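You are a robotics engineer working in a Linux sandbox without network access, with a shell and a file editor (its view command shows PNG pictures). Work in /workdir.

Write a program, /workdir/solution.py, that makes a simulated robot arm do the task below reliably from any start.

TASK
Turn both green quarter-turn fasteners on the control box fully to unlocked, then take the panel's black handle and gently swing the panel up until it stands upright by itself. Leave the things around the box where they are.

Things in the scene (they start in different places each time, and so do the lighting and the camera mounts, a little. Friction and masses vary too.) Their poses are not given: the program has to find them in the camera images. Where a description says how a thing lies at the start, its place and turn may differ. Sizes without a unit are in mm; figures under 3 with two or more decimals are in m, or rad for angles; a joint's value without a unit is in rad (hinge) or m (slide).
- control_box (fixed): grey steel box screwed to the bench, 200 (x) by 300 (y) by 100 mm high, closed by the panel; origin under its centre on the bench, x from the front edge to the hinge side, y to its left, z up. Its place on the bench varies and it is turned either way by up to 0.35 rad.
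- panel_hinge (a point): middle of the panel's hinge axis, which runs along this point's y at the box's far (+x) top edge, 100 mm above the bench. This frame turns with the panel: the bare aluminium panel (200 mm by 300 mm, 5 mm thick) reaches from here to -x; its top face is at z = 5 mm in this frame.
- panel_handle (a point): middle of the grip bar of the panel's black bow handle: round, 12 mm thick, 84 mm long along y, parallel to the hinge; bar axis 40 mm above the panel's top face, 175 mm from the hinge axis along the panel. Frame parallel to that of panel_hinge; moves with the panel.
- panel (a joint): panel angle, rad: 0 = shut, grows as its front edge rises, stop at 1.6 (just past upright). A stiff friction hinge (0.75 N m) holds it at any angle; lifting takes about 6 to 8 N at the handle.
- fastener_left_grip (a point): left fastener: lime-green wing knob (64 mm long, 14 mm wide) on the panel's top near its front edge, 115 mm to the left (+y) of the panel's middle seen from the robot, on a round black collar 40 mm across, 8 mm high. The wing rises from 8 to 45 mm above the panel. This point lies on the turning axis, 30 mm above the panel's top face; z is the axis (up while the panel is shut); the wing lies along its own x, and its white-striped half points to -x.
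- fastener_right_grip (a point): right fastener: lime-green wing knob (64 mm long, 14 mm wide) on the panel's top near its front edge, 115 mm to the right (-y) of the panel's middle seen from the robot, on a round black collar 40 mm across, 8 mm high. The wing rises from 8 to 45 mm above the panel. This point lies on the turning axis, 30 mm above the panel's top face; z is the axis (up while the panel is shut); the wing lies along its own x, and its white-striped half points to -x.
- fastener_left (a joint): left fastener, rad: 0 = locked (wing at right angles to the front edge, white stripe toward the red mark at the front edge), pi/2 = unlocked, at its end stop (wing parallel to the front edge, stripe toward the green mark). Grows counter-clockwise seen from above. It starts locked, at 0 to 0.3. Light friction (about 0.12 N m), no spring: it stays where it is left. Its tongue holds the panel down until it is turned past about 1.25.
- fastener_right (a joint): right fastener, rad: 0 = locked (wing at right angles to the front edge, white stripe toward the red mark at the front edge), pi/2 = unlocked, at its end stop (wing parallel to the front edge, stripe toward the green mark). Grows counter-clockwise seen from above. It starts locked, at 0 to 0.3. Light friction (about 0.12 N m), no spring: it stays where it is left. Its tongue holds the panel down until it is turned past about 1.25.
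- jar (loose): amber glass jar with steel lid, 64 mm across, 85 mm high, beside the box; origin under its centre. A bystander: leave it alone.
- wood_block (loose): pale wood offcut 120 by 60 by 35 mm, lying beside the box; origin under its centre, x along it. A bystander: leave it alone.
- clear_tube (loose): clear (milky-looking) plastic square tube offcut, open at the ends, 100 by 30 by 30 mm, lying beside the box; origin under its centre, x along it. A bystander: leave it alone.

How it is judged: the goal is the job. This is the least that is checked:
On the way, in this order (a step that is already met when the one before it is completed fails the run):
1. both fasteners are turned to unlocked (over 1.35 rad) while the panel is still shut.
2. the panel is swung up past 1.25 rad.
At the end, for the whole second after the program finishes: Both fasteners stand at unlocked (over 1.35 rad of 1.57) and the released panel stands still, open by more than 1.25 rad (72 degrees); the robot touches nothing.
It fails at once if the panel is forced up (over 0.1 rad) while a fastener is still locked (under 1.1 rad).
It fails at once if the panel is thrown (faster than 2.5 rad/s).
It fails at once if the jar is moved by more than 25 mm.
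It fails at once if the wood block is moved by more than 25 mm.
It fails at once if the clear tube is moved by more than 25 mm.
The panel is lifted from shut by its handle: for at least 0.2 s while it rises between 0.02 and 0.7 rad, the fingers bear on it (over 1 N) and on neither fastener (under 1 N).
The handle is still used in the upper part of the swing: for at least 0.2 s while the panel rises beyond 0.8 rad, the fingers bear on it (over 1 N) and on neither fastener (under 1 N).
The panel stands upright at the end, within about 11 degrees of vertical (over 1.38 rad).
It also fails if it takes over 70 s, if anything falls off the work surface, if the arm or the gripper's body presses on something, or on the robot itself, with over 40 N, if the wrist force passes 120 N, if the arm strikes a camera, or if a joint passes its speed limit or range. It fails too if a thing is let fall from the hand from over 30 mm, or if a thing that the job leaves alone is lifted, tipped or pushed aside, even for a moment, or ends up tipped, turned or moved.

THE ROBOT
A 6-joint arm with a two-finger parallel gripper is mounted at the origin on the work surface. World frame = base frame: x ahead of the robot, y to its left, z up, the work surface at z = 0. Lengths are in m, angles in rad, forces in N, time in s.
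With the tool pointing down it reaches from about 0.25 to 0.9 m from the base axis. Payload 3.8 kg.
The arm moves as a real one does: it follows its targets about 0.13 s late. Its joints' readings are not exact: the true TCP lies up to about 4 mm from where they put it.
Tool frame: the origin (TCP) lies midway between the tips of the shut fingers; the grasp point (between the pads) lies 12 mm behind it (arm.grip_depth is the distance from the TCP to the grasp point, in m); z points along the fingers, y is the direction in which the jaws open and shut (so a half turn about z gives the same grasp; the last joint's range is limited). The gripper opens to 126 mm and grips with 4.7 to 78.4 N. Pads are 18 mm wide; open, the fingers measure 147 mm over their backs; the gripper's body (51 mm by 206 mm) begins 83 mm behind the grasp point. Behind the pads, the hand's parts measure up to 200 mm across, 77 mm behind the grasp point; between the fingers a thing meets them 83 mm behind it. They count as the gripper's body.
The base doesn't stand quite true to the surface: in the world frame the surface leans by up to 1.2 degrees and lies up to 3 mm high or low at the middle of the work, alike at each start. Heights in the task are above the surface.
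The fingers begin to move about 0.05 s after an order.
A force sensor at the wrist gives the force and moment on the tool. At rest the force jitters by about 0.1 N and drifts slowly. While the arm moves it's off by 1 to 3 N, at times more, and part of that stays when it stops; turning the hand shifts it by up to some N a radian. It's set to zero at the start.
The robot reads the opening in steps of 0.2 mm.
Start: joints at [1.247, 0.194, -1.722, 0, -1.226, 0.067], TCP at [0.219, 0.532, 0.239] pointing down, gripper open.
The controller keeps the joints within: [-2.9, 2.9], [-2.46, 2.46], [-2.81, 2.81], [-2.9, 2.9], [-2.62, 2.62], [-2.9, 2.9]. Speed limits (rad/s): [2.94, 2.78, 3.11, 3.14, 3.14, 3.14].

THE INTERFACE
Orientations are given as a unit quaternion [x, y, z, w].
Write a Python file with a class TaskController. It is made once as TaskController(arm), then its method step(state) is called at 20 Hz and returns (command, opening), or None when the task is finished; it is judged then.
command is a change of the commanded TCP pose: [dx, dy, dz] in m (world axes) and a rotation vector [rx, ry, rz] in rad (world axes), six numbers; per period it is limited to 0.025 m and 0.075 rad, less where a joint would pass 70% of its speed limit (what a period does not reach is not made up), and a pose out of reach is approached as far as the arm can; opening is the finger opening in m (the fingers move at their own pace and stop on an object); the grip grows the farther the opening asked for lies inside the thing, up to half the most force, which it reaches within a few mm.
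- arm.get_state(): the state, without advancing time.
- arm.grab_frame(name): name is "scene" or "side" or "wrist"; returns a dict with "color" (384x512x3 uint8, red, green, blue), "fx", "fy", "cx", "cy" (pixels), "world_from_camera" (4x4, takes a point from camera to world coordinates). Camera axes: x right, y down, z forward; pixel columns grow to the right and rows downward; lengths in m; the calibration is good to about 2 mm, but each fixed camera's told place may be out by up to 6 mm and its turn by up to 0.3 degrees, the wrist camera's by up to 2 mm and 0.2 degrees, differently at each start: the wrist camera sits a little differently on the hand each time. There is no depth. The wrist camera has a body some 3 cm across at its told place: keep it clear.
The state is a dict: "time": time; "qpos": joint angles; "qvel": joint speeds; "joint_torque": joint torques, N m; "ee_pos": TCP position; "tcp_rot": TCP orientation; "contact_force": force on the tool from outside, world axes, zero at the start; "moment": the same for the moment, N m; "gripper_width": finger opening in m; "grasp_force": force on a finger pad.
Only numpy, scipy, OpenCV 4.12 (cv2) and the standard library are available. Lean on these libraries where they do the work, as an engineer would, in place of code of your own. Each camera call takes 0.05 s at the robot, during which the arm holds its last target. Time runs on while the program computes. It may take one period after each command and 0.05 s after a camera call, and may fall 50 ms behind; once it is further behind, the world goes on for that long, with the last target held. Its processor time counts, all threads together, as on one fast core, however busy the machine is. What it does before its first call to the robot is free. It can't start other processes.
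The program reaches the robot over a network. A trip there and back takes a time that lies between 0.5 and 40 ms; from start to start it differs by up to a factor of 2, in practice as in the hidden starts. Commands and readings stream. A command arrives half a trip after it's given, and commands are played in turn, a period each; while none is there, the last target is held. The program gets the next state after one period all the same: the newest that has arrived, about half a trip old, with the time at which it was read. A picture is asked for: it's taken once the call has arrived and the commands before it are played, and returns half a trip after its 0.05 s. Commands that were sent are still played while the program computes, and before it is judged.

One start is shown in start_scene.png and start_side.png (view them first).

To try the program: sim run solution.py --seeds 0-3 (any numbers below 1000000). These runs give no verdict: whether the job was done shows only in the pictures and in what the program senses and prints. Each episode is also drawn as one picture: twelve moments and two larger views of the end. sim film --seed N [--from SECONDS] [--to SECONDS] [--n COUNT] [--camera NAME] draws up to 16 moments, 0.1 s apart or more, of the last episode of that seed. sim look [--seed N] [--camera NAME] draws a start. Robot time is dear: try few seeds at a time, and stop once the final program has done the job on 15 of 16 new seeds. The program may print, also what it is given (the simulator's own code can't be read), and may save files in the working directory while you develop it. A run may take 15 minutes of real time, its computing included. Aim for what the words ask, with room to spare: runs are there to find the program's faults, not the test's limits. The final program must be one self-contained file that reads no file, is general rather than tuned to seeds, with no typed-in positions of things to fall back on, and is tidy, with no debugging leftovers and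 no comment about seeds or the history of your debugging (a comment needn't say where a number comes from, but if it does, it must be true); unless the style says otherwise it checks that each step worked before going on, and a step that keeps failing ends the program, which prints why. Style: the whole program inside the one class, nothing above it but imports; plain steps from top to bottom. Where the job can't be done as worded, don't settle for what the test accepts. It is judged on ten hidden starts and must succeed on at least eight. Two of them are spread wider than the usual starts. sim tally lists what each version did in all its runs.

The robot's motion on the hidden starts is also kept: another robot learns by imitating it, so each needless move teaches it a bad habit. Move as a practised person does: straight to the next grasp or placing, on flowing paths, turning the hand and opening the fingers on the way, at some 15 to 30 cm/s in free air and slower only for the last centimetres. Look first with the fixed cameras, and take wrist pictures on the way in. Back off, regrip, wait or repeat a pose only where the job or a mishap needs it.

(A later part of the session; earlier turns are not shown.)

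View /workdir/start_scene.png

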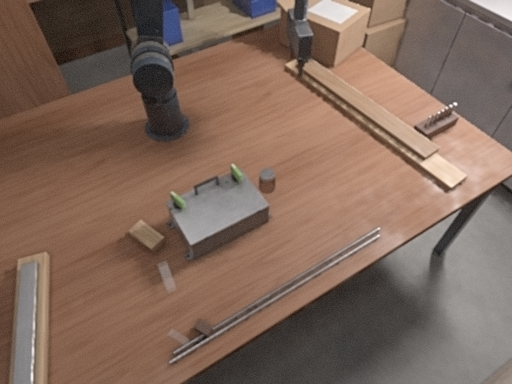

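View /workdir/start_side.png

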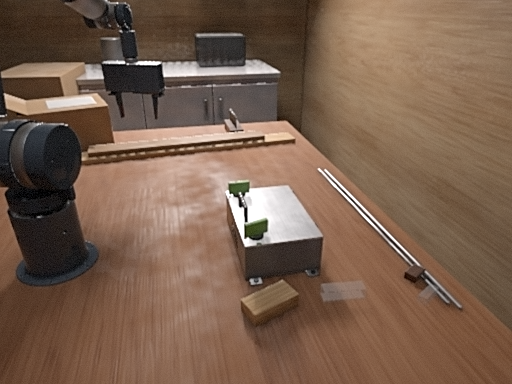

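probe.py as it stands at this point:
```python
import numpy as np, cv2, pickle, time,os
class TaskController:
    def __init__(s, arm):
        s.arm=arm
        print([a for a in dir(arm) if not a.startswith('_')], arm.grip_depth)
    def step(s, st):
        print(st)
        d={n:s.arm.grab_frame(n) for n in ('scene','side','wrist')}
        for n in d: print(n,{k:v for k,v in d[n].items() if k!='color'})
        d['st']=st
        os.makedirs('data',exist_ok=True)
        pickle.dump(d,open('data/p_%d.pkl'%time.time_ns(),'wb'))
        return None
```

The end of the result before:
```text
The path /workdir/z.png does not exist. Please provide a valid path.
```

```bash
cd /workdir; cat > probe.py <<'E'
import numpy as np, cv2, pickle, time,os
from scipy.spatial.transform import Rotation as R
class TaskController:
    def __init__(s, arm):
        s.arm=arm; s.g=s.run(); s.fr=[]; s.log=[]
    def step(s, st):
        s.st=st; s.log.append(st)
        return next(s.g,None)
    def snap(s,n):
        f=s.arm.grab_frame(n); f['name']=n; f['st']=s.arm.get_state(); s.fr.append(f); return f
    def go(s,p,yaw,T,w,snaps=()):
        r=R.from_euler('z',yaw)*R.from_euler('x',np.pi)
        p0,r0=s.p.copy(),s.r; rv=(r*r0.inv()).as_rotvec(); n=int(T*20)
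        for i in range(1,n+1):
            t=i/n; u=t*t*(3-2*t)
            pn=p0+(p-p0)*u; rn=R.from_rotvec(rv*u)*r0
            c=np.r_[pn-s.p,(rn*s.r.inv()).as_rotvec()]; s.p,s.r=pn,rn
            yield c,w
            if i in snaps: s.snap('wrist')
    def run(s):
        s.p=s.st['ee_pos'].copy(); s.r=R.from_quat(s.st['tcp_rot'])
        f=s.snap('scene'); s.snap('side')
        m=cv2.inRange(cv2.cvtColor(f['color'],cv2.COLOR_RGB2HSV),(30,40,40),(60,255,255))
        n,l,st,ce=cv2.connectedComponentsWithStats(m)
        P=[]
        for i in np.argsort(-st[1:,4])[:2]+1:
            T=f['world_from_camera']; d=T[:3,:3]@[(ce[i,0]-f['cx'])/f['fx'],(ce[i,1]-f['cy'])/f['fy'],1]
            P.append(T[:3,3]+d*(0.133-T[2,3])/d[2])
        Rr,L=sorted(P,key=lambda p:p[1]); d=L-Rr; yaw=np.arctan2(-d[0],d[1]); print(L,Rr,np.linalg.norm(d),yaw)
        up=np.array([0,0,1.])
        yield from s.go(L+0.08*up,yaw,2.5,0.06,(25,32,39,46))
        yield from s.go(L+0.04*up,yaw,.8,0.06,(8,))
        yield from s.go(L+0.04*up,yaw,.5,0.06,(10,))
        yield from s.go((L+Rr)/2+0.06*up,yaw+np.pi/2,1.8,0.06)
        yield from s.go((L+Rr)/2+0.06*up,yaw+np.pi/2,.5,0.06,(10,))
        s.snap('scene'); s.snap('side')
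        pickle.dump((s.fr,s.log),open('data/q_%d.pkl'%time.time_ns(),'wb'))
E
sim run probe.py --seeds 6,11
python3 -c "
import cv2,numpy as np,pickle,glob
rows=[]
for p in sorted(glob.glob('data/q_*')):
    fr,log=pickle.load(open(p,'rb'))
    im=[f['color'][...,::-1] for f in fr[2:10]]
    rows+=[np.hstack(im[:4]),np.hstack(im[4:])]
    print([round(f['st']['time'],3) for f in fr])
cv2.imwrite('z.png',np.vstack(rows))
"
```

View /workdir/z.png

```text
seed 6: ran (7.97 s)
  peaks (forces smoothed over 0.04 s; joint_speed as a share of its limit): {'wrist_N': 2.15, 'joint_speed': 0.46}
  printed:
    [ 0.5944515  -0.00783573  0.133     ] [ 0.49117592 -0.2109069   0.133     ] 0.22782393839533574 -0.4704788223303483
seed 11: ran (7.96 s)
  peaks (forces smoothed over 0.04 s; joint_speed as a share of its limit): {'wrist_N': 1.6, 'joint_speed': 0.47}
  printed:
    [0.51023468 0.08575215 0.133     ] [ 0.43861969 -0.13195799  0.133     ] 0.22918640794697523 -0.3177972343302506
seed 6 drawn, picture: /workdir/pics/film_3_6.png
seed 11 drawn, picture: /workdir/pics/film_3_11.png
2 run
[0.05, 0.1, 1.4, 1.808, 2.208, 2.608, 3.258, 4.208, 6.558, 6.608, 6.667]
[0.05, 0.1, 1.4, 1.8, 2.208, 2.608, 3.258, 4.208, 6.558, 6.608, 6.658]
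```

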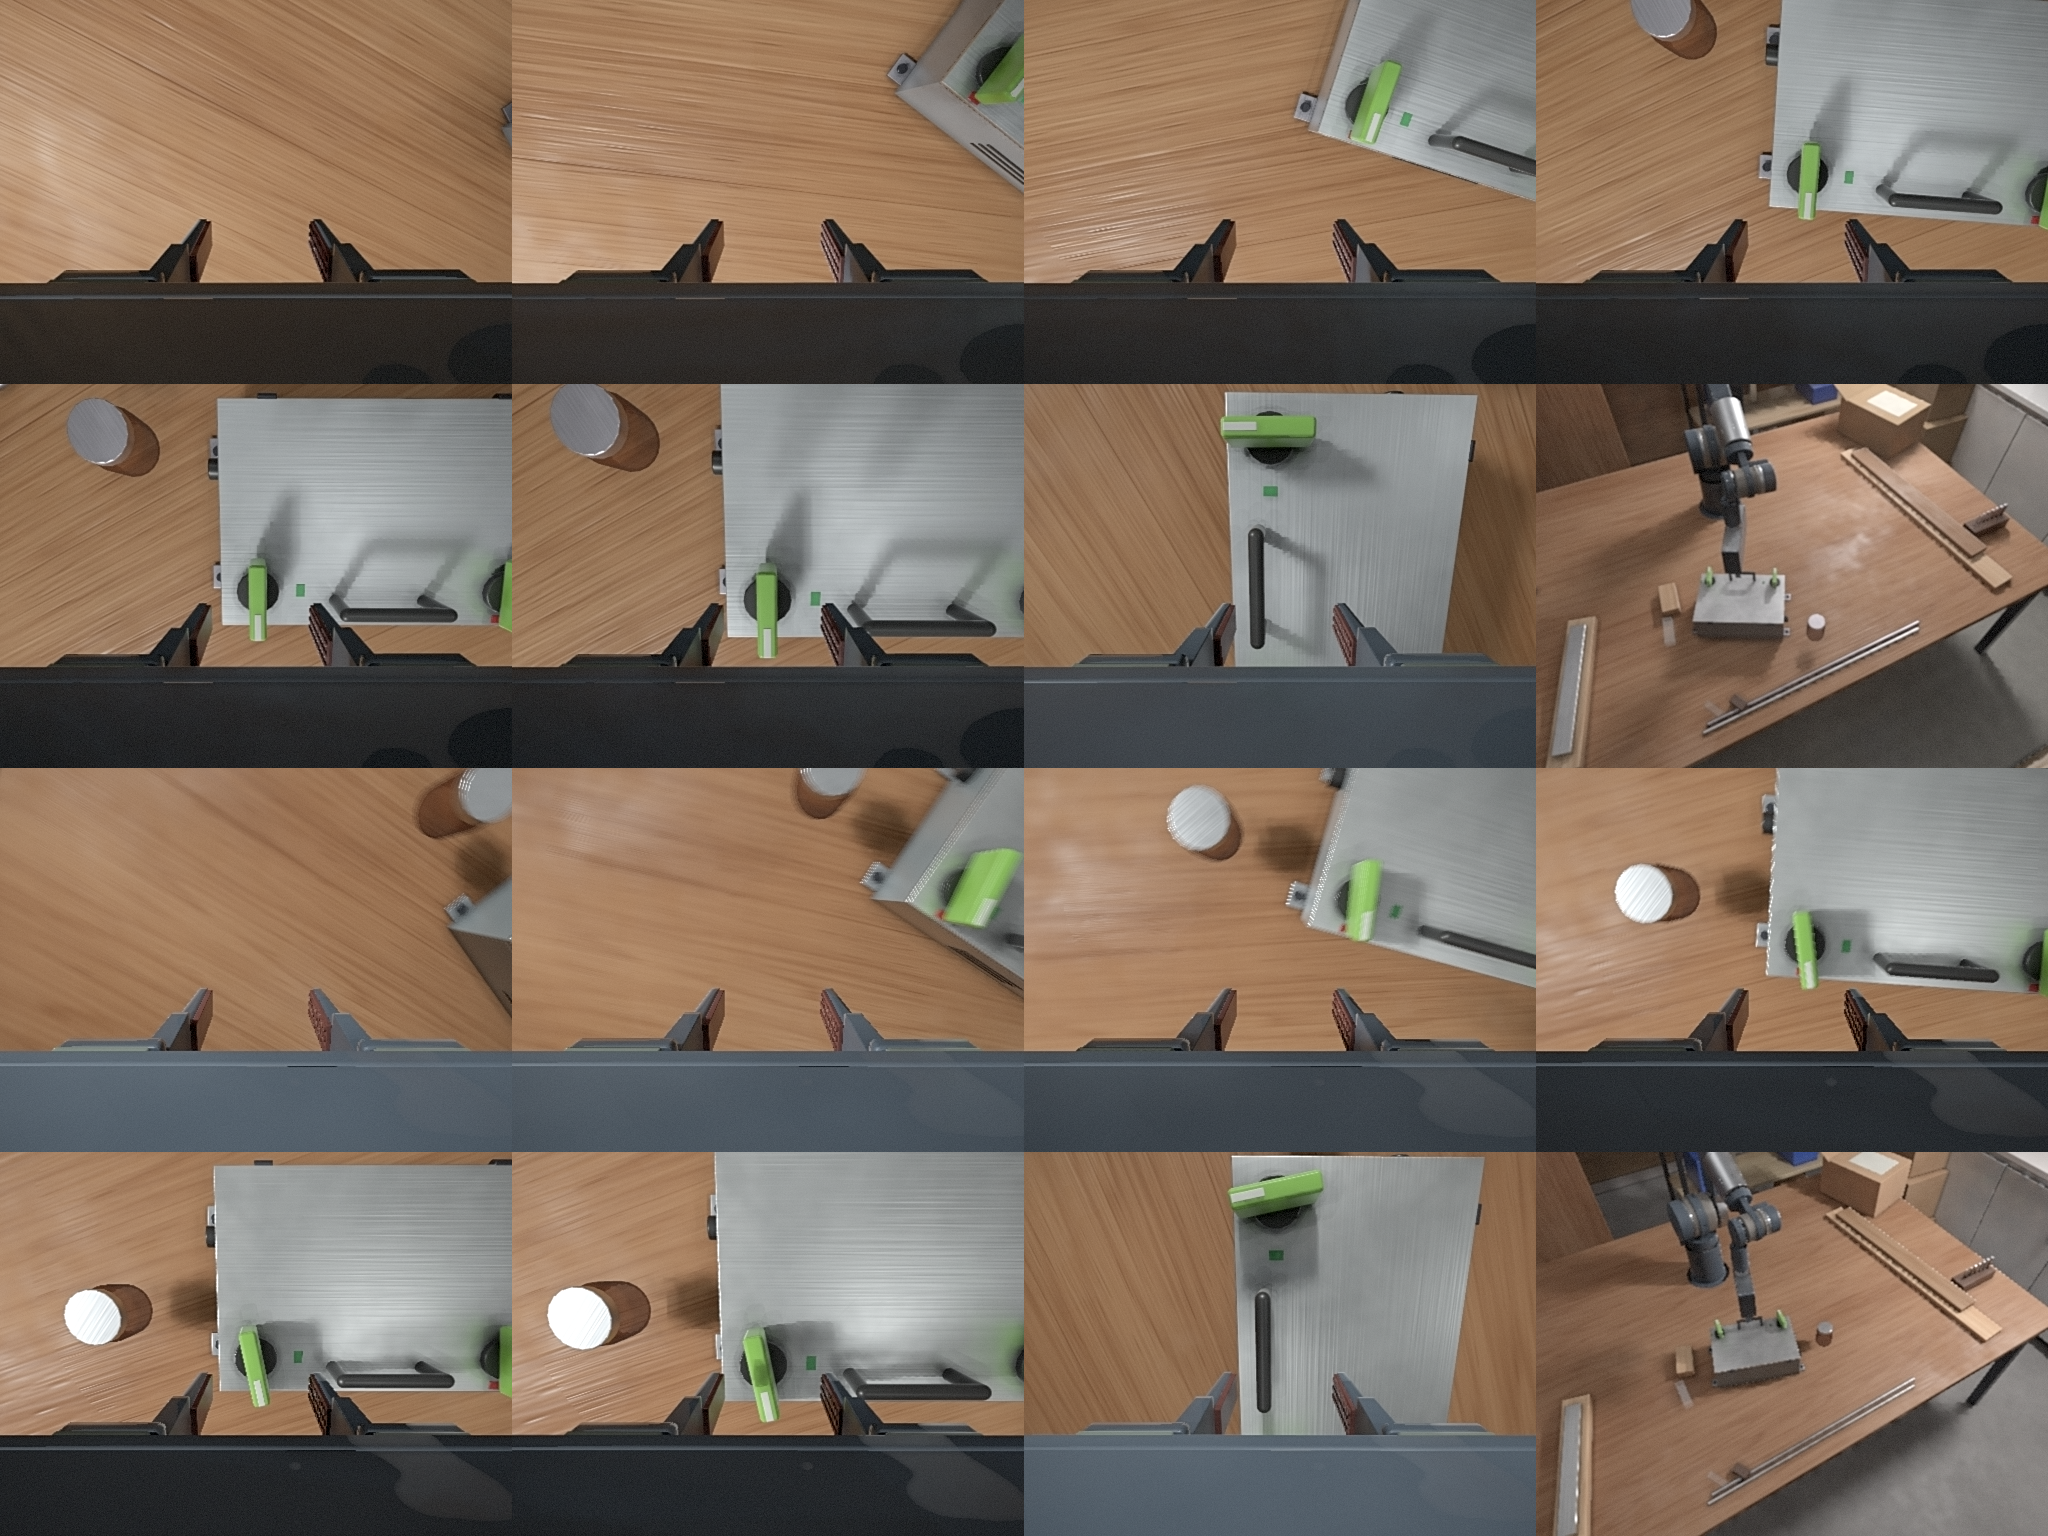

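```bash
cd /workdir; cat > fit.py <<'E'
import cv2,numpy as np,pickle,glob,itertools,time
from scipy.optimize import least_squares
def proj(f,P):
    T=f['world_from_camera']; c=(P-T[:3,3])@T[:3,:3]
    return c[...,:2]/c[...,2:]*[f['fx'],f['fy']]+[f['cx'],f['cy']]
def back(f,uv,z):
    T=f['world_from_camera']; d=T[:3,:3]@[(uv[0]-f['cx'])/f['fx'],(uv[1]-f['cy'])/f['fy'],1]
    return T[:3,3]+d*(z-T[2,3])/d[2]
T=[]
for p in sorted(glob.glob('data/q_*')):
    fr,log=pickle.load(open(p,'rb'))
    for k in (4,5,6,7,8):
        f=fr[k]; im=f['color']; c=im.astype(np.float32)
        g=c[...,1]-0.6*c[...,0]-0.4*c[...,2]
        m=(g>25).astype(np.uint8); n,l,st,ce=cv2.connectedComponentsWithStats(m); i=np.argmax(st[1:,4])+1
        u,v=ce[i].astype(int); v=max(v,60)
        a=im[v-60:v+60,u-60:u+60,::-1]; b=cv2.cvtColor(np.clip(g[v-60:v+60,u-60:u+60]*3+60,0,255).astype(np.uint8),cv2.COLOR_GRAY2BGR)
        T.append(cv2.resize(np.vstack([a,b]),None,fx=3,fy=3,interpolation=cv2.INTER_NEAREST))
cv2.imwrite('z.png',np.vstack([np.hstack(T[:5]),np.hstack(T[5:])]))
E
python3 fit.py
```

View /workdir/z.png

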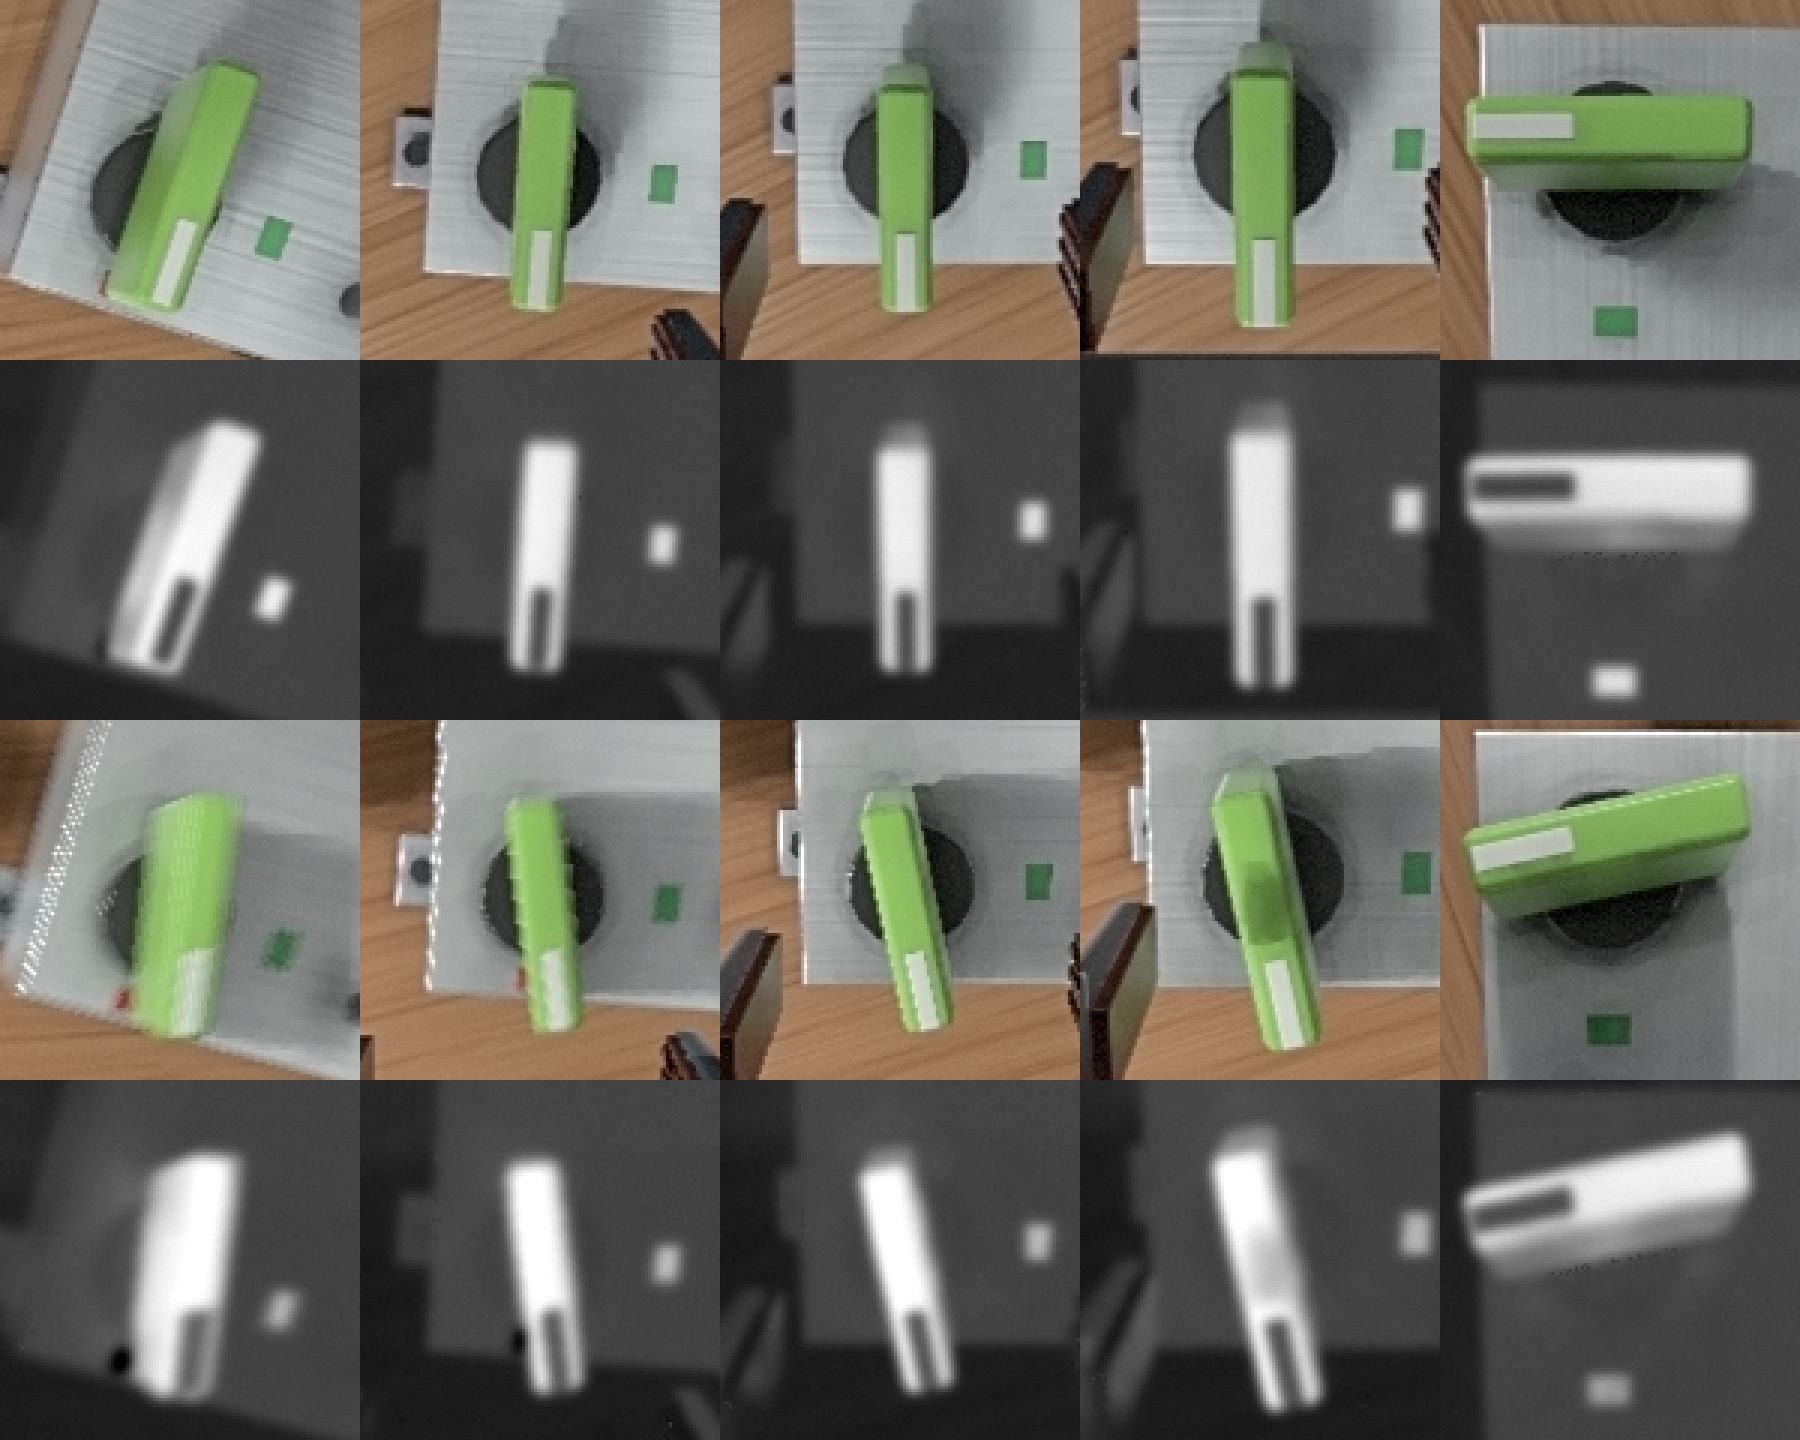

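```bash
cd /workdir; cat > fit2.py <<'E'
exec(open('fit.py').read().split('T=[]')[0])
np.set_printoptions(precision=4,suppress=True)
def backs(f,uv,z):
    T=f['world_from_camera']; d=np.c_[(uv-[f['cx'],f['cy']])/[f['fx'],f['fy']],np.ones(len(uv))]@T[:3,:3].T
    return T[:3,3]+d*((z-T[2,3])/d[:,2:])
for p in sorted(glob.glob('data/q_*')):
    fr,log=pickle.load(open(p,'rb'))
    for k in (4,5,6,7,8):
        f=fr[k]; im=f['color']; c=im.astype(np.float32)
        g=c[...,1]-0.6*c[...,0]-0.4*c[...,2]
        m=(g>25).astype(np.uint8); n,l,st,ce=cv2.connectedComponentsWithStats(m); i=np.argmax(st[1:,4])+1
        pk=np.percentile(g[l==i],80)
        G=cv2.resize(g*cv2.dilate((l==i).astype(np.uint8),np.ones((3,3))),None,fx=3,fy=3)
        v,u=np.nonzero(G>.55*pk); P=backs(f,(np.c_[u,v]+.5)/3-.5,.15)
        (cx,cy),(a,b),an=cv2.minAreaRect((P[:,:2]*1000).astype(np.float32))
        print(k,'pk %.0f c %.1f %.1f  size %.1f %.1f ang %.3f'%(pk,cx,cy,a,b,np.radians(an)),f['world_from_camera'][:3,3], f['st']['ee_pos'])
        # handle
        gr=cv2.cvtColor(im,cv2.COLOR_RGB2GRAY)
        if k==8:
            m=(gr<75).astype(np.uint8); m[275:]=0; n,l,st,ce=cv2.connectedComponentsWithStats(m); i=l[220,np.argmin(gr[220,222:260])+222]
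            v,u=np.nonzero(l==i); Q=backs(f,np.c_[u,v],.145); r=cv2.minAreaRect((Q[:,:2]*1000).astype(np.float32)); print('handle',r)
            if 1: 
                yaw=np.radians(r[2]); yaw=(yaw+np.pi/4)%(np.pi/2)-np.pi/4; ex=np.array([np.cos(yaw),np.sin(yaw)]); print(yaw,'offset',(c7-r[0])@ex,(c7-r[0])@[-ex[1],ex[0]],(np.array([cx,cy])-r[0])@ex)
        if k==7: c7=np.array([cx,cy])
    print(np.array([[s['time'],*s['contact_force'],*s['moment']] for s in log[::8]]))
E
python3 fit2.py
```

```text
4 pk 60 c 589.7 1.4  size 20.8 63.8 ang 1.094 [0.5907 0.0761 0.3988] [0.5319 0.0758 0.2195]
5 pk 60 c 588.0 -0.9  size 13.9 62.6 ang 1.112 [ 0.6376 -0.0096  0.3962] [0.5807 0.0103 0.2166]
6 pk 58 c 587.9 -0.7  size 13.5 62.7 ang 1.106 [ 0.6577 -0.0377  0.3851] [ 0.5965 -0.0065  0.202 ]
7 pk 57 c 587.7 -0.7  size 13.6 63.2 ang 1.112 [ 0.6562 -0.038   0.3526] [ 0.5947 -0.0071  0.1739]
8 pk 56 c 588.7 -0.2  size 13.9 63.0 ang 1.111 [ 0.5743 -0.0479  0.3726] [ 0.5434 -0.1097  0.1941]
handle ((526.6578369140625, -100.11329650878906), (97.63798522949219, 12.801454544067383), 62.366920471191406)
-0.4822882202431531 offset 7.971085932475758 116.34208814764683 8.667357443195817
[[ 0.      0.      0.      0.      0.0013 -0.0072  0.005 ]
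 [ 0.5    -0.5472  0.5738  0.256   0.0447  0.0344 -0.0104]
 [ 0.9     0.4     0.0625 -0.2557  0.0118  0.0295 -0.0065]
 [ 1.3     1.6085 -0.1777 -0.0721 -0.0165 -0.0207  0.0381]
 [ 1.75    0.119  -1.0894 -0.8446 -0.0355 -0.0044  0.0341]
 [ 2.2583  1.2217 -2.6697  0.027  -0.1645 -0.0935  0.034 ]
 [ 2.7083  0.6633 -1.7344 -0.3352 -0.0856 -0.0117  0.0526]
 [ 3.1083 -0.0389 -1.6959  0.4808 -0.0524  0.0529  0.0682]
 [ 3.5583  0.5411 -2.2481 -0.3593 -0.0457 -0.0104  0.0722]
 [ 3.9583  0.5656 -1.6727 -0.1483 -0.0384 -0.0126  0.0602]
 [ 4.4083  0.6608 -1.2774  0.1777 -0.0278 -0.0298  0.0588]
 [ 4.8083  1.1907 -0.9517 -0.0063 -0.0173 -0.024   0.04  ]
 [ 5.2083  0.1518 -0.8185 -0.175  -0.0176  0.0092  0.0337]
 [ 5.6083  0.1081 -0.2306  0.4872 -0.0278  0.0003  0.0192]
 [ 6.0083 -0.3787 -0.032  -0.1403 -0.0087  0.0103 -0.0051]
 [ 6.4083 -0.3069  0.3049 -0.0643 -0.0038  0.0144 -0.003 ]]
4 pk 64 c 509.0 94.3  size 22.2 62.7 ang 1.449 [0.5239 0.1581 0.3979] [0.4619 0.152  0.2187]
5 pk 66 c 508.1 92.8  size 14.3 63.1 ang 1.454 [0.5602 0.089  0.3948] [0.4977 0.1004 0.2157]
6 pk 67 c 507.3 93.8  size 14.1 63.3 ang 1.455 [0.5783 0.0661 0.3852] [0.5134 0.0877 0.2018]
7 pk 61 c 507.2 94.4  size 14.0 64.6 ang 1.452 [0.576  0.0653 0.3526] [0.5105 0.0865 0.1739]
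8 pk 59 c 509.3 92.6  size 14.8 62.9 ang 1.454 [0.4963 0.0425 0.3727] [ 0.4752 -0.0231  0.1941]
handle ((462.5780334472656, -14.710735321044922), (97.03118896484375, 11.477272033691406), 71.34671783447266)
-0.32556119009199014 offset 7.401208344106537 117.65483189719693 9.957745503766805
[[ 0.      0.      0.      0.      0.005  -0.0092 -0.0082]
 [ 0.5    -0.4263  0.5525 -0.8873  0.0458  0.0198  0.0064]
 [ 0.9     0.5294 -0.4606 -0.0498  0.0203  0.0119 -0.0011]
 [ 1.3    -0.8871  0.6466  0.7184 -0.0005 -0.0031  0.015 ]
 [ 1.75   -0.0325  0.6745  0.6997 -0.0139 -0.014  -0.0062]
 [ 2.2583 -0.0582 -0.8173 -0.0869 -0.1082 -0.0667  0.0018]
 [ 2.7083 -0.4179  0.1449 -0.0535 -0.0292 -0.0092 -0.0009]
 [ 3.1083 -0.4846  0.4338  0.7059 -0.0033  0.0006  0.0099]
 [ 3.5583 -0.671   0.4224  0.4135 -0.0102 -0.0124  0.0089]
 [ 3.9583 -0.2238  0.723   0.1327  0.0069  0.007   0.02  ]
 [ 4.4083 -0.0672  0.7198  0.6561  0.0205 -0.0203 -0.007 ]
 [ 4.8083 -0.6972  0.9604  0.1007  0.0101 -0.0077  0.0071]
 [ 5.2083 -0.7013  0.7231 -0.4091  0.0026  0.0061  0.0009]
 [ 5.6083 -0.8116 -0.1049  0.4223 -0.0095  0.0089  0.0081]
 [ 6.0083  0.0698 -0.1582 -0.0715 -0.0114  0.0059  0.0113]
 [ 6.4083 -0.0079 -0.1554  0.3429 -0.0013  0.0042  0.0039]]
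```

```bash
cd /workdir; cat > kin.py <<'E'
import numpy as np,pickle,glob
from scipy.spatial.transform import Rotation as R
np.set_printoptions(precision=4,suppress=True)
S=[s for p in glob.glob('data/q_*') for s in pickle.load(open(p,'rb'))[1]]
q=np.array([s['qpos'] for s in S]);P=np.array([s['ee_pos'] for s in S])
r=P[:,0]*np.cos(q[:,0])+P[:,1]*np.sin(q[:,0]); lat=-P[:,0]*np.sin(q[:,0])+P[:,1]*np.cos(q[:,0])
a=q[:,1]; b=a-q[:,2]; o=np.ones(len(a)); z=0*o
A=np.vstack([np.c_[np.sin(a),np.sin(b),np.cos(b),z],np.c_[np.cos(a),np.cos(b),-np.sin(b),o]])
x,res,*_=np.linalg.lstsq(A,np.r_[r,P[:,2]],rcond=None); print(x,res,lat.mean(),lat.std(),q.min(0),q.max(0))
E
python3 kin.py
```

```text
[ 0.4577  0.5141 -0.0053 -0.0416] [0.0002] -0.038824519939461406 0.00024234967283890982 [-0.1292 -0.0103 -2.0038 -0.0015 -1.2257 -1.23  ] [ 1.2472  0.2883 -1.7044  0.0001 -1.0773  0.5616]
```

```bash
cd /workdir; cat > solution.py <<'E'
import cv2
import numpy as np
from itertools import combinations
from scipy.interpolate import CubicSpline
from scipy.spatial.transform import Rotation


class TaskController:
    """Unlocks both fasteners of the control box and swings its panel upright.

    The job is written top to bottom in `job`, a generator that yields one command per period.
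    The hand points down throughout, so a pose is [x, y, z, yaw]; the jaws shut across the yaw.
    """

    DT = 0.05

    # The box, in m. Heights other than PANEL_TOP count from the panel's top face.
    PANEL_TOP = 0.105
    PANEL_THICKNESS = 0.005
    WING_LENGTH, WING_WIDTH, WING_MIDDLE, WING_TOP = 0.064, 0.014, 0.028, 0.045
    WING_SPACING = 0.230
    WING_FROM_HINGE = 0.165
    BAR_WIDTH, BAR_HEIGHT, BAR_FROM_HINGE = 0.012, 0.040, 0.175

    # The hand.
    LOOK_HEIGHT = 0.095      # fingertips above the panel for a wrist picture
    GRIP_HEIGHT = 0.020      # fingertips above the panel on a wing or the handle
    OPEN = 0.050
    WING_SQUEEZE, BAR_SQUEEZE = 0.006, 0.002
    TRAVEL_SPEED = 0.23      # m/s, mean
    TURN_SPEED = 0.9         # rad/s, mean
    STOP_TORQUE = 0.35       # N m, about three times a fastener's friction
    UPRIGHT = 1.55           # rad
    SWING_TIME = 3.2         # s
    MAX_PULL = 30.0          # N
    TRIES = 3

    class Failure(Exception):
        """A step that cannot be completed."""

    def __init__(self, arm):
        self.arm = arm
        self.commands = self.job()

    def step(self, state):
        self.state = state
        try:
            return next(self.commands, None)
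        except self.Failure as why:
            print(f"Stopped: {why}")
            return None

    # ---------------------------------------------------------------- the job

    def job(self):
        self.pose = self.measured_pose()
        self.velocity = np.zeros(4)
        self.opening = self.state["gripper_width"]

        self.wings = yield from self.find_box()
        yield from self.unlock("left")
        yield from self.unlock("right")
        yield from self.take_handle()
        yield from self.swing_panel()
        yield from self.let_go()
        self.check_panel_upright()
        print("Done: both fasteners are unlocked and the panel stands upright.")

    def find_box(self):
        """Returns the rough xy of both fasteners: a pair of green patches the right way apart."""
        for _ in range(self.TRIES):
            for camera in ("scene", "side"):
                frame = self.arm.grab_frame(camera)
                spots = [self.on_plane(frame, patch, self.PANEL_TOP + self.WING_MIDDLE).mean(axis=0)
                         for patch in self.green_patches(frame)]
                for pair in combinations(spots, 2):
                    right, left = sorted(pair, key=lambda spot: spot[1])
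                    if abs(np.linalg.norm(left - right) - self.WING_SPACING) < 0.025:
                        return {"left": left, "right": right}
            yield from self.hold(0.1)
        raise self.Failure("the fixed cameras do not show the two green fasteners")

    def unlock(self, side):
        """Comes down on one wing, correcting by a wrist picture on the way, and turns it to its stop."""
        angle = 0.15
        for _ in range(self.TRIES):
            yield from self.travel_to_look(self.wings[side], self.box_yaw() + angle)
            seen = self.look_at_wing(self.wings[side])
            if seen is None:
                problem = "the wrist camera does not show it"
                continue
            centre, yaw = seen
            self.correct_wings(side, centre)

            grip = np.r_[centre, self.PANEL_TOP + self.GRIP_HEIGHT, yaw]
            if not (yield from self.glide([grip], [0.9], self.OPEN, guarded=True)):
                problem = "the fingers met something on the way down"
            elif not (yield from self.close_on(self.WING_WIDTH, self.WING_SQUEEZE)):
                problem = "the fingers did not shut on its wing"
            elif not (yield from self.turn_to_stop()):
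                problem = "it did not turn to its end stop"
            else:
                self.wings[side] = self.measured_pose()[:2]
                yield from self.release()
                return
            print(f"{side} fastener: {problem}")
            angle = self.measured_pose()[3] - self.box_yaw()
            yield from self.release()
        raise self.Failure(f"{side} fastener: {problem}")

    def travel_to_look(self, xy, yaw):
        """Flows to the look pose over a wing and arrives there already sinking."""
        goal = np.r_[xy, self.PANEL_TOP + self.LOOK_HEIGHT, yaw]
        way = goal - self.pose
        time = max(np.linalg.norm(way[:3]) / self.TRAVEL_SPEED, abs(way[3]) / self.TURN_SPEED, 0.8)
        poses, times = [goal], [time]
        if self.pose[2] < self.PANEL_TOP + self.WING_TOP:
            clear = self.pose + 0.06 * way
            clear[2] = self.PANEL_TOP + self.WING_TOP + 0.012
            poses, times = [clear, goal], [0.4, 0.2 + time]
        yield from self.glide(poses, times, self.OPEN, end_velocity=[0, 0, -0.07, 0])

    def turn_to_stop(self):
        """Turns the gripped wing, slowly at the last, until the wrist feels the stop. True if unlocked."""
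        creep = 0.3
        unlocked = self.box_yaw() + np.pi / 2
        slow_from = max(unlocked - 0.04, self.pose[3])
        time = max((slow_from - self.pose[3]) / self.TURN_SPEED, 0.3)
        yaws = self.profile([self.pose[3], slow_from], [0, time], 0.0, creep)
        for yaw in np.r_[yaws, np.arange(slow_from, unlocked + 0.25, creep * self.DT)[1:]]:
            force, moment = self.load()
            if moment[2] < -self.STOP_TORQUE:
                return self.measured_pose()[3] > unlocked - 0.12
            xy = self.pose[:2] + self.give(force[:2])
            yield self.command(np.r_[xy, self.pose[2], yaw])
        return False

    def take_handle(self):
        """Slides the open jaws along the front edge from the last wing onto the bar and shuts them."""
        bar = self.on_panel(self.BAR_FROM_HINGE, self.BAR_HEIGHT, 0.0)
        grip = np.r_[bar[:2], self.PANEL_TOP + self.GRIP_HEIGHT, self.box_yaw() + np.pi / 2]
        for _ in range(self.TRIES):
            arrived = yield from self.glide([grip], [0.9], self.OPEN, guarded=True)
            if arrived and (yield from self.close_on(self.BAR_WIDTH, self.BAR_SQUEEZE)):
                return
            print("handle: not gripped")
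            yield from self.release()
            above = np.r_[grip[:2], self.PANEL_TOP + self.LOOK_HEIGHT, grip[3]]
            yield from self.glide([np.r_[self.pose[:2], above[2] - 0.03, grip[3]], above], [0.5, 1.0], self.OPEN)
        raise self.Failure("the fingers did not shut on the handle")

    def swing_panel(self):
        """Carries the bar round the hinge. It turns between the pads; the hand gives way off the arc."""
        hinge = self.on_panel(0.0, -self.PANEL_THICKNESS, 0.0)
        offset = self.pose[:3] - self.on_panel(self.BAR_FROM_HINGE, self.BAR_HEIGHT, 0.0)
        for angle in self.profile([0.0, self.UPRIGHT], [0, self.SWING_TIME], 0.0, 0.0):
            bar = self.on_panel(self.BAR_FROM_HINGE, self.BAR_HEIGHT, angle)
            force, _ = self.load()
            if np.linalg.norm(force) > self.MAX_PULL or self.state["gripper_width"] < self.BAR_WIDTH - 0.004:
                yield from self.release()
                raise self.Failure(f"the panel stuck or the handle slipped at {angle:.2f} rad")
            along = np.cross(self.box_axes()[1], bar - hinge)
            along /= np.linalg.norm(along)
            offset += self.give(force - along * (force @ along))
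            yield self.command(np.r_[bar + offset, self.pose[3]])
        yield from self.hold(0.15)

    def let_go(self):
        """Opens just enough for the gap between bar and panel, and lifts the hand clear."""
        yield from self.release(0.032)
        yield from self.glide([self.pose + [0, 0, 0.085, 0]], [0.7], self.opening)
        yield from self.hold(0.1)

    def check_panel_upright(self):
        """A fixed camera must show a wing where the upright panel carries it."""
        for camera in ("scene", "side"):
            frame = self.arm.grab_frame(camera)
            eye = frame["world_from_camera"][:3, 3]
            middle = self.on_panel(self.WING_FROM_HINGE, self.WING_MIDDLE, self.UPRIGHT)
            for patch in self.green_patches(frame):
                ray = self.rays(frame, patch).mean(axis=0)
                for sign in (1, -1):
                    wing = middle + sign * self.WING_SPACING / 2 * self.box_axes()[1]
                    if np.linalg.norm(np.cross(wing - eye, ray)) / np.linalg.norm(ray) < 0.02:
                        return
        raise self.Failure("the fixed cameras do not show the panel upright")

    # ---------------------------------------------------------------- where the box is

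    def box_yaw(self):
        across = self.wings["left"] - self.wings["right"]
        return np.arctan2(-across[0], across[1])

    def box_axes(self):
        """The box's x, y and z directions, as rows."""
        return Rotation.from_euler("z", self.box_yaw()).as_matrix().T

    def on_panel(self, from_hinge, height, angle):
        """World position of a point over the panel's middle line when it is open by `angle`."""
        ahead, left, up = self.box_axes()
        middle = (self.wings["left"] + self.wings["right"]) / 2
        hinge = np.r_[middle, self.PANEL_TOP - self.PANEL_THICKNESS] + self.WING_FROM_HINGE * ahead
        shut = (height + self.PANEL_THICKNESS) * up - from_hinge * ahead
        return hinge + Rotation.from_rotvec(angle * left).apply(shut)

    def correct_wings(self, side, centre):
        """Takes in a wrist measurement. The fixed camera's error is shared by the wing not yet visited."""
        if side == "left":
            self.wings["right"] = self.wings["right"] + centre - self.wings["left"]
        self.wings[side] = centre

    # ---------------------------------------------------------------- seeing

    def look_at_wing(self, expected):
        """Centre and yaw of the wing's top face near `expected` in a wrist picture, or None."""
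        frame = self.arm.grab_frame("wrist")
        for patch in self.green_patches(frame):
            top = self.on_plane(frame, patch, self.PANEL_TOP + self.WING_TOP)
            corners = cv2.boxPoints(cv2.minAreaRect((1000 * top).astype(np.float32))) / 1000
            short, long = sorted(np.diff(corners[:3], axis=0), key=np.linalg.norm)
            centre = corners.mean(axis=0).astype(float)
            if (np.linalg.norm(centre - expected) < 0.04
                    and abs(np.linalg.norm(long) - self.WING_LENGTH) < 0.008
                    and abs(np.linalg.norm(short) - self.WING_WIDTH) < 0.008):
                half_way = self.box_yaw() + np.pi / 4
                return centre, half_way + (np.arctan2(long[1], long[0]) - half_way + np.pi / 2) % np.pi - np.pi / 2
        return None

    @staticmethod
    def green_patches(frame):
        """Pixel coordinates of each green patch, largest first, cut at half its own greenness."""
        green = frame["color"].astype(np.float32) @ np.float32([-0.6, 1.0, -0.4])
        _, labels, stats, _ = cv2.connectedComponentsWithStats((green > 14).astype(np.uint8))
        areas = stats[1:, cv2.CC_STAT_AREA]
        patches = []
        for index in np.argsort(-areas)[:5]:
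            if areas[index] >= 20:
                rows, columns = np.nonzero(labels == index + 1)
                values = green[rows, columns]
                patches.append(np.c_[columns, rows][values > 0.5 * np.percentile(values, 80)])
        return patches

    @staticmethod
    def rays(frame, pixels):
        flat = (pixels - [frame["cx"], frame["cy"]]) / [frame["fx"], frame["fy"]]
        return np.c_[flat, np.ones(len(flat))] @ frame["world_from_camera"][:3, :3].T

    def on_plane(self, frame, pixels, height):
        """The xy at which the pixels' rays cross a level plane."""
        eye, rays = frame["world_from_camera"][:3, 3], self.rays(frame, pixels)
        return eye[:2] + rays[:, :2] * (height - eye[2]) / rays[:, 2:]

    # ---------------------------------------------------------------- moving and feeling

    def measured_pose(self):
        tool_x = Rotation.from_quat(self.state["tcp_rot"]).apply([1, 0, 0])
        return np.r_[self.state["ee_pos"], np.arctan2(tool_x[1], tool_x[0])]

    def command(self, pose):
        change = pose - self.pose
        self.pose, self.velocity = pose, change / self.DT
        return np.r_[change[:3], 0.0, 0.0, change[3]], self.opening

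    def profile(self, values, times, start_rate, end_rate):
        """One sample per period of a smooth curve through the values."""
        curve = CubicSpline(times, values, bc_type=((1, start_rate), (1, end_rate)))
        return curve(np.linspace(0, times[-1], int(np.ceil(times[-1] / self.DT)) + 1)[1:])

    def glide(self, poses, times, opening, end_velocity=(0, 0, 0, 0), guarded=False):
        """Moves through the poses, carrying on the present motion. False if stopped by a touch."""
        self.opening = opening
        self.tare()
        for pose in self.profile([self.pose, *poses], [0, *times], self.velocity, end_velocity):
            if guarded and np.linalg.norm(self.load()[0]) > 12.0:
                return False
            yield self.command(pose)
        return True

    def hold(self, time):
        for _ in range(round(time / self.DT)):
            yield self.command(self.pose)

    def close_on(self, width, squeeze):
        """Shuts the jaws, letting the hand centre itself. True if they hold a thing of this width."""
        self.tare()
        self.opening = width - squeeze
        for _ in range(round(1.5 / self.DT)):
            before = self.state["gripper_width"]
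            yield self.command(self.pose + np.r_[self.give(self.load()[0][:2]), 0, 0])
            now = self.state["gripper_width"]
            if self.state["grasp_force"] > 4.0 and abs(now - before) < 0.0005 and abs(now - width) < 0.0025:
                return True
        return False

    def release(self, opening=OPEN):
        """Opens the jaws, waiting only until the pads are off the thing."""
        self.opening = opening
        for _ in range(round(1.0 / self.DT)):
            yield self.command(self.pose)
            if self.state["gripper_width"] > self.WING_WIDTH + 0.004:
                return
        raise self.Failure("the fingers do not open")

    def tare(self):
        self.zero = np.array([self.state["contact_force"], self.state["moment"]])

    def load(self):
        """Force and moment on the tool since the last tare."""
        return np.array([self.state["contact_force"], self.state["moment"]]) - self.zero

    @staticmethod
    def give(force):
        """How far to give way to a force in one period; what may be sensor error is ignored."""
        size = np.linalg.norm(force)
        return force / max(size, 1e-9) * np.clip(4e-5 * (size - 2.0), 0.0, 0.001)
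E
cat > devtail.py <<'E'

import pickle, time as _t, os
_B=TaskController
class _Arm:
    def __init__(s,a,fr): s.a=a; s.fr=fr
    def grab_frame(s,n):
        f=s.a.grab_frame(n); s.fr.append(dict(f,name=n)); return f
class TaskController(_B):
    def __init__(s,arm):
        s.fr=[]; s.log=[]; s.notes=[]; _B.__init__(s,_Arm(arm,s.fr))
    def look_at_wing(s,e):
        r=_B.look_at_wing(s,e); print('look',None if r is None else (np.round(r[0],4),np.round(1000*(r[0]-e),1),round(r[1]-s.box_yaw(),3))); return r
    def step(s,st):
        r=_B.step(s,st)
        g=s.commands; names=[]
        while g is not None and getattr(g,'gi_frame',None): names.append(g.gi_code.co_name); g=g.gi_yieldfrom
        s.log.append(dict(st,cmd=s.pose.copy(),op=s.opening,ph='/'.join(names[1:]),meas=s.measured_pose(),zero=getattr(s,'zero',np.zeros((2,3)))))
        if r is None:
            print('wings',s.wings,'yaw',s.box_yaw(),'sp',np.linalg.norm(s.wings['left']-s.wings['right']))
            for n in ('scene','side','wrist'): s.arm.grab_frame(n)
            fn='data/r_%d.pkl'%_t.time_ns(); print(fn)
            pickle.dump((s.fr,s.log,s.wings),open(fn,'wb'))
        return r
E
cat > show.py <<'E'
import sys,pickle,glob,numpy as np
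np.set_printoptions(precision=1,suppress=True,linewidth=200,floatmode='fixed',sign=' ')
fr,log,w=pickle.load(open(sorted(glob.glob('data/r_*'))[int(sys.argv[1])],'rb'))
for i,s in enumerate(log):
    if 'travel' in s['ph'] and i%5: continue
    print('%5.2f %-24s'%(s['time'],s['ph'][-24:]),s['cmd'][:3]*1000,'%.3f'%s['cmd'][3],(s['meas']-s['cmd'])[:3]*1000,'%.3f'%s['meas'][3],'F',s['contact_force']-s['zero'][0],'Mz %.2f'%(s['moment']-s['zero'][1])[2],'w %.1f g %.1f'%(s['gripper_width']*1000,s['grasp_force']))
E
cat solution.py devtail.py > dev.py; sim run dev.py --seeds 0; python3 show.py -1
```

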